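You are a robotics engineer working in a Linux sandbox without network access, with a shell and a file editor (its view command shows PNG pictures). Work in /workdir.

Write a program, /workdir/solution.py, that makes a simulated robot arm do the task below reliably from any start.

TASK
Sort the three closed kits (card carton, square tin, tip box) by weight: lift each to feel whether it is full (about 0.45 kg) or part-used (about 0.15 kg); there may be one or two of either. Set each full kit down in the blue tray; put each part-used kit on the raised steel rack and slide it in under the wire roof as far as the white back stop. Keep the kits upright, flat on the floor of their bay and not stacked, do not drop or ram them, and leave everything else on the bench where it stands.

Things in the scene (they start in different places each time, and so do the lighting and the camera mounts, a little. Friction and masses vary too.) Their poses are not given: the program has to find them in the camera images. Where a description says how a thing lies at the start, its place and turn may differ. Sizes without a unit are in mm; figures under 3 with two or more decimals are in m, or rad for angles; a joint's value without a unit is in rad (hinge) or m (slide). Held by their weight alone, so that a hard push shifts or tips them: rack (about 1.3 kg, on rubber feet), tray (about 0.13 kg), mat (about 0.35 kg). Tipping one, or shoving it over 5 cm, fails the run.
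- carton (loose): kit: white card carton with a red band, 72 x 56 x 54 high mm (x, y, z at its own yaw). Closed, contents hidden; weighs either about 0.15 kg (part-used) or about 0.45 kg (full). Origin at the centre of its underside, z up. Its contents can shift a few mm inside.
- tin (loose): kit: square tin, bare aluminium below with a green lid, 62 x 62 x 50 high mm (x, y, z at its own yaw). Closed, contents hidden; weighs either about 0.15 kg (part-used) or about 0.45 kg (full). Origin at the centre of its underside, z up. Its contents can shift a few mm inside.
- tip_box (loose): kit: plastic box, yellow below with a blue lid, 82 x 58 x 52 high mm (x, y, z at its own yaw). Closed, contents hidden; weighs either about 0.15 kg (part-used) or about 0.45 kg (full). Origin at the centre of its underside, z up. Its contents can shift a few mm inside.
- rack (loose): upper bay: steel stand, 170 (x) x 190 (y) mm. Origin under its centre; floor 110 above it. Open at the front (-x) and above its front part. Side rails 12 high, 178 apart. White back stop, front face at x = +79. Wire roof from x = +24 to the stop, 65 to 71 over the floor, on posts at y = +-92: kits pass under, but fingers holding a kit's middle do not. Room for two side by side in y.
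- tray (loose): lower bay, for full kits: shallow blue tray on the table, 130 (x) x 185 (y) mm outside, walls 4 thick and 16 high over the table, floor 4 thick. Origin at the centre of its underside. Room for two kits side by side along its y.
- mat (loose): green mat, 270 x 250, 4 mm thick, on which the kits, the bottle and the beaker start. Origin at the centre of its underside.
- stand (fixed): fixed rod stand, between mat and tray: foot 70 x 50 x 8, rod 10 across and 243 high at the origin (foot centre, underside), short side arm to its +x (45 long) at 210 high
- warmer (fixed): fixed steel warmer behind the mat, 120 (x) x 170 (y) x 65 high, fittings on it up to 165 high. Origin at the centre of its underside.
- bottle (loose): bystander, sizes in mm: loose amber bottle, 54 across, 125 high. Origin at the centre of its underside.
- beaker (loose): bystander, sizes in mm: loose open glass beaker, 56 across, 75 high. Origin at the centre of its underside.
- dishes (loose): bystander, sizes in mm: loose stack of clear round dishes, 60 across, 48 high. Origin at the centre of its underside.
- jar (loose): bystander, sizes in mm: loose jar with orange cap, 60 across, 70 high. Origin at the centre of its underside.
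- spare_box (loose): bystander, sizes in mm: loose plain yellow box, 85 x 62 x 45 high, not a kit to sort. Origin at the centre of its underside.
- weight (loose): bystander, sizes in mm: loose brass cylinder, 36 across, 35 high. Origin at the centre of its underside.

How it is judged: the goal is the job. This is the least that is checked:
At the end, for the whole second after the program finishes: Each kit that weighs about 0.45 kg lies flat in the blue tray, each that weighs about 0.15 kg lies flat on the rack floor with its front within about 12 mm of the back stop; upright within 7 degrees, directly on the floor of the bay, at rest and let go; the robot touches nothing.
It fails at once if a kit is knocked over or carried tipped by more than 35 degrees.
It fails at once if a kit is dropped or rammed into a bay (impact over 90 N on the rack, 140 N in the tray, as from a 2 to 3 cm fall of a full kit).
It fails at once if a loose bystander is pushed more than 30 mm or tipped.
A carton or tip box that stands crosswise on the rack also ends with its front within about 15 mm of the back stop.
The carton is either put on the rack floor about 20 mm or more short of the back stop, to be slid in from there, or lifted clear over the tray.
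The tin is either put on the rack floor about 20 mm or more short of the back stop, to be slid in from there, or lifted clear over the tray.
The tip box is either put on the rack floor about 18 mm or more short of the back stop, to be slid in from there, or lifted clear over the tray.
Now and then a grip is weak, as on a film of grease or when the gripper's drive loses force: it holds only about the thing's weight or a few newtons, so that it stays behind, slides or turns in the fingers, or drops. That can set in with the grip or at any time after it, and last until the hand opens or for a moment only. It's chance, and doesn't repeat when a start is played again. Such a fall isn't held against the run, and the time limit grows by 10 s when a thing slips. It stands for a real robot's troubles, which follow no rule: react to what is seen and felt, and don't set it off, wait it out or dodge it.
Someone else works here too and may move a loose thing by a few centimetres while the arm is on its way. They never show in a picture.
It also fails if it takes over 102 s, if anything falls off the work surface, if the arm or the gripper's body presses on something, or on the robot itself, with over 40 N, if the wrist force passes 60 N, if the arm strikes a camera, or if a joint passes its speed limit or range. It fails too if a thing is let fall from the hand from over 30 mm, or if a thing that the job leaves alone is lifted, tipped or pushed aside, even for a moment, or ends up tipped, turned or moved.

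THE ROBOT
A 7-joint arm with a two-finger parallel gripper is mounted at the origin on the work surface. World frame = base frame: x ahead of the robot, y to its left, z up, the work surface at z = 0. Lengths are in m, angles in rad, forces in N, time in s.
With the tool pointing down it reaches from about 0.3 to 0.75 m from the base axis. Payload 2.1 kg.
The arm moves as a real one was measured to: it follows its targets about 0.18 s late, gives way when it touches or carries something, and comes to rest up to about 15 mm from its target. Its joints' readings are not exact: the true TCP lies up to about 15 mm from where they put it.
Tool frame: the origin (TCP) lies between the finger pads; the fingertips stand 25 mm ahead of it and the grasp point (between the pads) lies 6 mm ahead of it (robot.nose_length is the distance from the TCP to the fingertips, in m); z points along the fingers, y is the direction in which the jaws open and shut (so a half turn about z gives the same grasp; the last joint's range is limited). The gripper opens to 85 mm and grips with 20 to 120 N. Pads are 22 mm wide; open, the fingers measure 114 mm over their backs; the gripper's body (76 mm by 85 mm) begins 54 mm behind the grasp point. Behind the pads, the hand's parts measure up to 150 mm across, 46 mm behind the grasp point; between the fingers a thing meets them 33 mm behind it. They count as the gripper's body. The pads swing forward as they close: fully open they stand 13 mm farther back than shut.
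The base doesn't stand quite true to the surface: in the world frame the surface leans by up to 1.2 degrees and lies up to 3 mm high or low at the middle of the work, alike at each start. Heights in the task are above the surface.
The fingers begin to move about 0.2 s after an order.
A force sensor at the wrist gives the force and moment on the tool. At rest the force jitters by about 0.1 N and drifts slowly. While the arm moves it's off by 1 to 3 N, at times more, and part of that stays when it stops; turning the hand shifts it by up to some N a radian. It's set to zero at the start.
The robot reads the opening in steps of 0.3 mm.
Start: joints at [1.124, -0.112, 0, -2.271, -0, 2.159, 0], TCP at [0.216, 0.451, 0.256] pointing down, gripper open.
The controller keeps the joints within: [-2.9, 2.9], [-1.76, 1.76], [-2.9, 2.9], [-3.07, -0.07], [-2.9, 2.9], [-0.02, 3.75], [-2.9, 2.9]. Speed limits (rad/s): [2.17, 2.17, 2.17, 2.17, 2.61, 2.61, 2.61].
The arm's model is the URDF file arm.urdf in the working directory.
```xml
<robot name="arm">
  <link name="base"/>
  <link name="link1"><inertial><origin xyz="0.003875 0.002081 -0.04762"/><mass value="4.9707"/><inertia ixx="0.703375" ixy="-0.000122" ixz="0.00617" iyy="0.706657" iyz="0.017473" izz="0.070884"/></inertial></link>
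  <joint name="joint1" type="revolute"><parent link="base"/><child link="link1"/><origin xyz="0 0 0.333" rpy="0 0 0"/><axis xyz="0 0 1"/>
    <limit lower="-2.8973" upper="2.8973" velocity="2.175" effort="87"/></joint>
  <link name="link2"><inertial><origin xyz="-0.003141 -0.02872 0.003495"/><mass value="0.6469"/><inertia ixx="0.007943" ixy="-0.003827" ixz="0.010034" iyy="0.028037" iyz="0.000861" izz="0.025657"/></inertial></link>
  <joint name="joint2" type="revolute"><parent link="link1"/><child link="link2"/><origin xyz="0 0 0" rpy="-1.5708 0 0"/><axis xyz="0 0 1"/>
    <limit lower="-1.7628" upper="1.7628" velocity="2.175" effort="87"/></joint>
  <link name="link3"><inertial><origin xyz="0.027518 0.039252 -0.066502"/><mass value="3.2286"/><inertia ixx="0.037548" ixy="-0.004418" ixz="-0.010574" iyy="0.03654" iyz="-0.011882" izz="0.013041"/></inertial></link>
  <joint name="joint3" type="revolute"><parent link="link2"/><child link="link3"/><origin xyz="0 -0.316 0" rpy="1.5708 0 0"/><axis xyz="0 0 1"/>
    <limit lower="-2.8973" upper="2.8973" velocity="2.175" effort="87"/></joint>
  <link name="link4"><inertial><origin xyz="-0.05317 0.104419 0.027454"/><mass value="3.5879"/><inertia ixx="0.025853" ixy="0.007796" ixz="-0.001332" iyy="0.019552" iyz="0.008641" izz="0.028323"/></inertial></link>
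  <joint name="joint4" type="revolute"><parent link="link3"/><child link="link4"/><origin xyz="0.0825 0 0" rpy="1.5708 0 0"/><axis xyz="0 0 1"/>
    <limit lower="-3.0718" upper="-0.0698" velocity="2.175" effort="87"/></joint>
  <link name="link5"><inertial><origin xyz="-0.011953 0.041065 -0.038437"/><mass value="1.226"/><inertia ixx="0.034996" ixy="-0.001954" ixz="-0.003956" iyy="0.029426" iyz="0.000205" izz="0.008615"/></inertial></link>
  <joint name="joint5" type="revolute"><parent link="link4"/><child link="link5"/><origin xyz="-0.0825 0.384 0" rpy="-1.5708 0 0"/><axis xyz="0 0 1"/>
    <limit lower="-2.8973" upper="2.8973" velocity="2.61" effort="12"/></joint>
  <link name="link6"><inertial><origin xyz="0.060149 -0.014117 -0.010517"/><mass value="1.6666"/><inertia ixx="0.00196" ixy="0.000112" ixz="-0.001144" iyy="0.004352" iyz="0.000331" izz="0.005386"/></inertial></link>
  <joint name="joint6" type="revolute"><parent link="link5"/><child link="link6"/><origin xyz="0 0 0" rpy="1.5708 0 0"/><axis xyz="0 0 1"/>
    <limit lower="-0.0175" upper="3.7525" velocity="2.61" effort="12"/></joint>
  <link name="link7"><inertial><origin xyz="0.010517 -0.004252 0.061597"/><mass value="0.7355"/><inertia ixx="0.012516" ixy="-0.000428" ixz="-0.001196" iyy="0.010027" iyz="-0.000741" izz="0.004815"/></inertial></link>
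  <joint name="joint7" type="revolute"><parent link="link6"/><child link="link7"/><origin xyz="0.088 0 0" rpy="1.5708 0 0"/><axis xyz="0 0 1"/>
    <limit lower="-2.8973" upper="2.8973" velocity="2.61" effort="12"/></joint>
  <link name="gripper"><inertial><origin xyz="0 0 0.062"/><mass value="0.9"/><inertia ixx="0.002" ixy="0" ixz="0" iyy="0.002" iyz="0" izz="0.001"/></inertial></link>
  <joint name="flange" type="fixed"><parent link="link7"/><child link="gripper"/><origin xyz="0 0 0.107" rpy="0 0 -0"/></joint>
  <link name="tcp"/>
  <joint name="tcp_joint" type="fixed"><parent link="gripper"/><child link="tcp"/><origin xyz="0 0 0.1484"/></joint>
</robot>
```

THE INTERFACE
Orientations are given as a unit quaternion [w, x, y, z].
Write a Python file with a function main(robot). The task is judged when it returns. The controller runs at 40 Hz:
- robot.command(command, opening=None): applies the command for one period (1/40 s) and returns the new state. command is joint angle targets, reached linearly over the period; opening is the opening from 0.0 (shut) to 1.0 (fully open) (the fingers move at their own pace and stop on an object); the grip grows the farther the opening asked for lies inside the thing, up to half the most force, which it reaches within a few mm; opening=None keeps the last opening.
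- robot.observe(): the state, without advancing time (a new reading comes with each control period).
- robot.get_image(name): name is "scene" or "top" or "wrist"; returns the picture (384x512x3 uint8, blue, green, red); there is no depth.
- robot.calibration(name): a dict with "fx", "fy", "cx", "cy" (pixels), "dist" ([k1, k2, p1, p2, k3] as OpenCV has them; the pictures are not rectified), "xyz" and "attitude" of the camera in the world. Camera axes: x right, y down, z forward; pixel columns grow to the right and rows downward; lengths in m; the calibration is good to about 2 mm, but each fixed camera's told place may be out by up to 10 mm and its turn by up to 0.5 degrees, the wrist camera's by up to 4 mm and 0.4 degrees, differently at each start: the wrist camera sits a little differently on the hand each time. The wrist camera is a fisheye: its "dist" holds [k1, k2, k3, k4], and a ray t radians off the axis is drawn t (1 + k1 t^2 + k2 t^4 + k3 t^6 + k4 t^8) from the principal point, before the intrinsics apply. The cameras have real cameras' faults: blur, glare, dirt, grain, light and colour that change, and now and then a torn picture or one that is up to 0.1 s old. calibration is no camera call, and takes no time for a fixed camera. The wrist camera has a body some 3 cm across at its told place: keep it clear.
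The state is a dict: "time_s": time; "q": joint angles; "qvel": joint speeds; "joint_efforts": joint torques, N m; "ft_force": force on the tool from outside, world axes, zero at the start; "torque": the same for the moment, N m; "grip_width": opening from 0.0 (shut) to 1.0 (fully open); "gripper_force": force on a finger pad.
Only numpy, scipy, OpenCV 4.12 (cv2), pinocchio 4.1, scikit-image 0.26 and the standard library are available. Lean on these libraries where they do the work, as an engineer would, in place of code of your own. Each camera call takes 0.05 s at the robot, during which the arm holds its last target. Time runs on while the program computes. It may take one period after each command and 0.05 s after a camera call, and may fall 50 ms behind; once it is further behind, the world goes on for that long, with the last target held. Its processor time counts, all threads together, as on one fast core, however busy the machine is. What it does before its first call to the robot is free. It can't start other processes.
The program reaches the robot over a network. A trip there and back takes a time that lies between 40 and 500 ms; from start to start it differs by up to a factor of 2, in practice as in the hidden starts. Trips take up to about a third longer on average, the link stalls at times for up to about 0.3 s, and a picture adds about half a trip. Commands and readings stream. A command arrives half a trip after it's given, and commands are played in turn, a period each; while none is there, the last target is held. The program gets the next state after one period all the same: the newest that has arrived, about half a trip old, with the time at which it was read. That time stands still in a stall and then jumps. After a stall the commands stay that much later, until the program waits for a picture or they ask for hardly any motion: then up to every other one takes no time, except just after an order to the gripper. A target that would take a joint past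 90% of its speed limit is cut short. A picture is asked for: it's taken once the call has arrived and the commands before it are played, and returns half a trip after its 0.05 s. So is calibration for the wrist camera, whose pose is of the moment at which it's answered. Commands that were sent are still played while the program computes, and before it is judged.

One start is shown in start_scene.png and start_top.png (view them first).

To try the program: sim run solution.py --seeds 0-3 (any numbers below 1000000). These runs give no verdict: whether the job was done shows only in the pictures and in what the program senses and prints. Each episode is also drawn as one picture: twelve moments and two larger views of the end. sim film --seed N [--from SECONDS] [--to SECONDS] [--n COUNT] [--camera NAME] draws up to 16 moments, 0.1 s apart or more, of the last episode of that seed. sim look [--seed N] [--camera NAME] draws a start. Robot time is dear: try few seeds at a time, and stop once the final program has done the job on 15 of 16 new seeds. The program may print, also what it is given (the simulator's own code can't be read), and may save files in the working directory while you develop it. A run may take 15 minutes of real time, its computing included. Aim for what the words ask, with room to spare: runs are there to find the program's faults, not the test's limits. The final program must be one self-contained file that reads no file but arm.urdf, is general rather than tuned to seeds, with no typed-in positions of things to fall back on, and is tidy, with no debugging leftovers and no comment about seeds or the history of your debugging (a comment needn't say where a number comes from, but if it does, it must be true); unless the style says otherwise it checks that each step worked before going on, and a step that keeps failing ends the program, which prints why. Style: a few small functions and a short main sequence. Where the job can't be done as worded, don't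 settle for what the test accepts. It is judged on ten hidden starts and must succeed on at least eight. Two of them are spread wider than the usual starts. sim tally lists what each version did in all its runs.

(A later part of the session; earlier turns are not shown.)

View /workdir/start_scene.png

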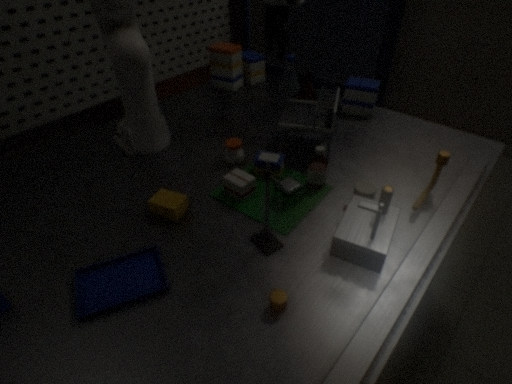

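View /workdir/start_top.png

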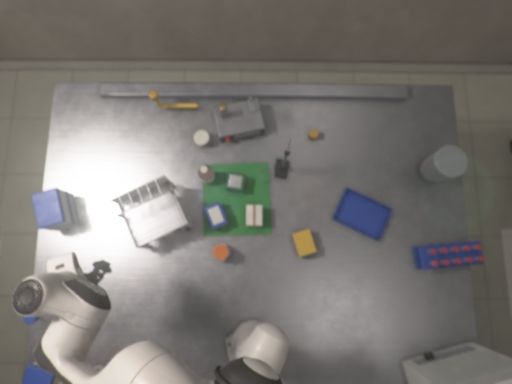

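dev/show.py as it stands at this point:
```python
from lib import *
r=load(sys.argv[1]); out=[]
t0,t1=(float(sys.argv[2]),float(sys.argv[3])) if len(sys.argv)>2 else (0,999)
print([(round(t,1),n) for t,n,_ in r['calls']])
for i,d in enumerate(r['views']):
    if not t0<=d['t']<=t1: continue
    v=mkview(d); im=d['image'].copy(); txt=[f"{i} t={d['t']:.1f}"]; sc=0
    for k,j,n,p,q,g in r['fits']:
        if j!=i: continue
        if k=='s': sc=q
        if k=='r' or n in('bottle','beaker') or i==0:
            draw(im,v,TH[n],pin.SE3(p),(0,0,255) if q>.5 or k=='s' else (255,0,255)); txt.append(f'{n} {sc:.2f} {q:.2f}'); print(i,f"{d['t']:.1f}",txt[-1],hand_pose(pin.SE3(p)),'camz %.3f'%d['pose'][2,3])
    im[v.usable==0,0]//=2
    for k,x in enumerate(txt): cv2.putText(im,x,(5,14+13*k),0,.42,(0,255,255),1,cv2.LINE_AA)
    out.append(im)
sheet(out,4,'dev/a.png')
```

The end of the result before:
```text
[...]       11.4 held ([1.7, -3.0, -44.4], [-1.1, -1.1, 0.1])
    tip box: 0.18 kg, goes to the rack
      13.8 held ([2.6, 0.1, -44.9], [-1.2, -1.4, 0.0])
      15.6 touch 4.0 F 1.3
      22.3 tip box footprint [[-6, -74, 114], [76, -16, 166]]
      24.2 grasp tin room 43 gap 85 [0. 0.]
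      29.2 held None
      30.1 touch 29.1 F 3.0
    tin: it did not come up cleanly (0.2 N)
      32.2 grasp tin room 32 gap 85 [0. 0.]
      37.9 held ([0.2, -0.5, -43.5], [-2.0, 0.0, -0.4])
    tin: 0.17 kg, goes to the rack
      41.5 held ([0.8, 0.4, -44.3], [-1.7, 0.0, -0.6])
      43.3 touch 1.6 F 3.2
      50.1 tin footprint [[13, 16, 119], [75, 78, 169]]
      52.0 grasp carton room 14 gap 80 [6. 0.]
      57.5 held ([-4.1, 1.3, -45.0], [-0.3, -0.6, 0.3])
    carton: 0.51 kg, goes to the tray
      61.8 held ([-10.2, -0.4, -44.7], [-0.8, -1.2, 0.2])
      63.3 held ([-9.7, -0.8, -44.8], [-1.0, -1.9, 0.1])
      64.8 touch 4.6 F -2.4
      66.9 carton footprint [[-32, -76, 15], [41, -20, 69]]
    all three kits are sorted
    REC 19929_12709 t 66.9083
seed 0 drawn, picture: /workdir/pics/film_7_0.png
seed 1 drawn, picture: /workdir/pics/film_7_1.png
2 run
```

```bash
cd /workdir; python dev/show.py 19827; cp dev/a.png dev/b.png; python dev/show.py 19929
```

View /workdir/dev/a.png

View /workdir/dev/b.png

View /workdir/pics/film_7_1.png

```text
[(0.0, 'survey_bay'), (4.3, 'survey_mat'), (6.2, 'close_in'), (8.2, 'look_again'), (10.2, 'close_in'), (11.9, 'look_again'), (13.9, 'close_in'), (15.6, 'look_again'), (17.6, 'close_in'), (19.2, 'look_again')]
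0 0.0 mat 0.50 0.50 [ 0.521 -0.014  0.     0.     0.   ] camz 1.258
0 0.0 tray 0.73 0.73 [ 0.451 -0.287  0.    -0.185  0.   ] camz 1.258
0 0.0 stand 0.50 0.50 [ 0.622 -0.251  0.    -0.428  0.   ] camz 1.258
0 0.0 carton 0.56 0.56 [ 0.452 -0.092  0.004 -0.393  0.   ] camz 1.258
0 0.0 tin 0.44 0.44 [ 0.449  0.058  0.004 -1.142  0.   ] camz 1.258
0 0.0 tip box 0.45 0.45 [ 0.575 -0.008  0.004  0.524  0.   ] camz 1.258
0 0.0 rack 0.32 0.32 [0.62  0.27  0.    0.294 0.   ] camz 1.258
1 4.3 rack 0.35 0.77 [0.625 0.265 0.005 0.308 0.007] camz 0.427
2 6.2 mat 0.58 0.80 [ 0.524 -0.021  0.003  0.02   0.002] camz 0.427
2 6.2 carton 0.53 1.00 [ 0.457 -0.098  0.022 -0.368 -0.   ] camz 0.427
2 6.2 tin 0.60 1.00 [ 0.453  0.045  0.021 -1.194 -0.   ] camz 0.427
2 6.2 tip box 0.70 1.00 [ 0.575 -0.015  0.021  0.507  0.   ] camz 0.427
2 6.2 bottle 0.30 0.30 [ 0.59  -0.113  0.021  0.     0.   ] camz 0.427
2 6.2 beaker 0.18 0.18 [0.602 0.091 0.021 0.    0.   ] camz 0.427
3 8.2 carton 0.41 0.45 [ 0.449 -0.095  0.016 -0.361  0.001] camz 0.231
4 8.2 carton 0.41 0.45 [ 0.449 -0.095  0.016 -0.361  0.001] camz 0.231
5 10.2 carton 0.56 1.00 [ 0.453 -0.102  0.023 -0.364  0.   ] camz 0.427
6 11.9 carton 0.48 0.45 [ 0.448 -0.095  0.015 -0.359  0.001] camz 0.231
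7 11.9 carton 0.48 0.45 [ 0.448 -0.095  0.015 -0.359  0.001] camz 0.231
8 13.9 carton 0.56 1.00 [ 0.453 -0.102  0.023 -0.363  0.   ] camz 0.427
9 15.6 carton 0.48 0.45 [ 0.448 -0.095  0.015 -0.359  0.001] camz 0.232
10 15.6 carton 0.48 0.45 [ 0.448 -0.095  0.015 -0.359  0.001] camz 0.232
11 17.6 carton 0.57 1.00 [ 0.453 -0.102  0.023 -0.364  0.   ] camz 0.427
12 19.2 carton 0.48 0.45 [ 0.448 -0.095  0.015 -0.359  0.001] camz 0.232
13 19.2 carton 0.48 0.45 [ 0.448 -0.095  0.015 -0.36   0.001] camz 0.232
14 21.2 carton 0.57 1.00 [ 0.453 -0.102  0.023 -0.365  0.   ] camz 0.427
[(0.0, 'survey_bay'), (3.8, 'survey_mat'), (5.7, 'close_in'), (11.8, 'put_in_bay'), (13.8, 'lower'), (15.6, 'let_go'), (16.1, 'slide_in'), (20.6, 'look_again'), (20.6, 'survey_bay'), (22.3, 'survey_mat'), (24.2, 'close_in'), (29.6, 'lower'), (30.1, 'let_go'), (30.5, 'look_again'), (32.2, 'close_in'), (38.3, 'put_in_bay'), (41.5, 'lower'), (43.3, 'let_go'), (43.7, 'slide_in'), (48.5, 'look_again'), (48.5, 'survey_bay'), (50.1, 'survey_mat'), (52.0, 'close_in'), (57.9, 'put_in_bay'), (63.3, 'lower'), (64.8, 'let_go'), (65.2, 'look_again'), (65.2, 'survey_bay')]
0 0.0 mat 0.60 0.60 [0.542 0.126 0.    0.673 0.   ] camz 1.276
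0 0.0 tray 0.72 0.72 [ 0.563 -0.252  0.    -0.37   0.   ] camz 1.276
0 0.0 stand 0.45 0.45 [ 0.625 -0.091  0.    -0.143  0.   ] camz 1.276
0 0.0 carton 0.54 0.54 [0.58  0.164 0.004 1.164 0.   ] camz 1.276
0 0.0 tin 0.50 0.50 [0.539 0.039 0.004 0.388 0.   ] camz 1.276
0 0.0 tip box 0.53 0.53 [0.456 0.138 0.004 0.237 0.   ] camz 1.276
0 0.0 rack 0.34 0.34 [0.525 0.415 0.    0.353 0.   ] camz 1.276
1 3.8 rack 0.35 0.78 [0.541 0.397 0.006 0.345 0.007] camz 0.427
2 5.7 mat 0.60 0.88 [0.563 0.101 0.003 0.672 0.001] camz 0.427
2 5.7 carton 0.63 1.00 [ 0.596  0.143  0.021  1.154 -0.   ] camz 0.427
2 5.7 tin 0.56 1.00 [0.56  0.017 0.012 0.446 0.   ] camz 0.427
2 5.7 tip box 0.73 1.00 [0.475 0.116 0.015 0.288 0.   ] camz 0.427
2 5.7 bottle 0.30 0.30 [0.567 0.243 0.015 0.    0.   ] camz 0.427
2 5.7 beaker 0.20 0.20 [0.691 0.011 0.015 0.    0.   ] camz 0.427
3 7.6 tip box 0.78 1.00 [ 0.47   0.12   0.012  0.294 -0.   ] camz 0.222
4 8.3 tip box 0.78 1.00 [ 0.471  0.121  0.012  0.295 -0.   ] camz 0.219
5 11.4 tip box 0.56 1.00 [0.474 0.118 0.034 0.299 0.024] camz 0.195
6 13.8 tip box 0.57 1.00 [0.521 0.34  0.161 0.343 0.026] camz 0.323
6 13.8 rack 0.35 0.72 [0.535 0.402 0.005 0.352 0.002] camz 0.323
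7 22.3 rack 0.44 0.64 [0.539 0.4   0.005 0.345 0.006] camz 0.428
7 22.3 tip box 0.61 0.71 [0.587 0.37  0.119 0.344 0.   ] camz 0.428
8 24.2 mat 0.60 0.88 [0.562 0.103 0.002 0.673 0.001] camz 0.427
8 24.2 carton 0.71 1.00 [ 0.596  0.145  0.018  1.152 -0.001] camz 0.427
8 24.2 tin 0.56 1.00 [0.558 0.019 0.013 0.449 0.   ] camz 0.427
8 24.2 bottle 0.28 0.28 [0.568 0.245 0.015 0.    0.   ] camz 0.427
8 24.2 beaker 0.18 0.18 [0.66  0.057 0.015 0.    0.   ] camz 0.427
9 26.2 tin 0.47 0.98 [0.555 0.022 0.01  0.459 0.001] camz 0.218
10 29.2 tin 0.24 0.42 [0.546 0.012 0.045 0.479 0.005] camz 0.198
11 32.2 tin 0.55 1.00 [0.558 0.017 0.009 0.458 0.   ] camz 0.427
12 34.2 tin 0.50 1.00 [0.555 0.021 0.01  0.466 0.001] camz 0.215
13 35.0 tin 0.54 1.00 [0.555 0.021 0.011 0.469 0.002] camz 0.215
14 37.9 tin 0.46 0.93 [0.557 0.021 0.034 0.461 0.002] camz 0.195
15 41.5 tin 0.48 0.93 [0.488 0.429 0.16  0.331 0.   ] camz 0.321
15 41.5 rack 0.35 0.81 [0.537 0.403 0.007 0.35  0.006] camz 0.321
16 50.1 rack 0.35 0.52 [0.539 0.4   0.005 0.345 0.003] camz 0.427
16 50.1 tin 0.45 0.81 [ 0.564  0.459  0.124  0.34  -0.   ] camz 0.427
17 52.0 mat 0.61 0.88 [0.561 0.103 0.002 0.672 0.001] camz 0.427
17 52.0 carton 0.73 1.00 [ 0.596  0.145  0.018  1.153 -0.001] camz 0.427
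17 52.0 bottle 0.29 0.29 [0.565 0.243 0.018 0.    0.   ] camz 0.427
17 52.0 beaker 0.16 0.16 [0.657 0.057 0.018 0.    0.   ] camz 0.427
18 54.4 carton 0.66 0.99 [0.595 0.15  0.012 1.158 0.   ] camz 0.227
19 57.5 carton 0.53 1.00 [0.593 0.151 0.028 1.161 0.007] camz 0.190
20 61.8 carton 0.49 0.70 [ 0.54  -0.294  0.157 -0.366  0.024] camz 0.318
20 61.8 tray 0.69 1.00 [ 0.577 -0.278  0.005 -0.307  0.   ] camz 0.318
21 63.3 carton 0.49 0.84 [ 0.563 -0.324  0.043 -0.307  0.034] camz 0.205
21 63.3 tray 0.65 1.00 [ 0.577 -0.276  0.004 -0.304  0.001] camz 0.205
22 66.9 tray 0.68 1.00 [ 0.578 -0.281  0.006 -0.31   0.001] camz 0.427
22 66.9 carton 0.63 1.00 [ 0.567 -0.327  0.021 -0.309  0.001] camz 0.427
```

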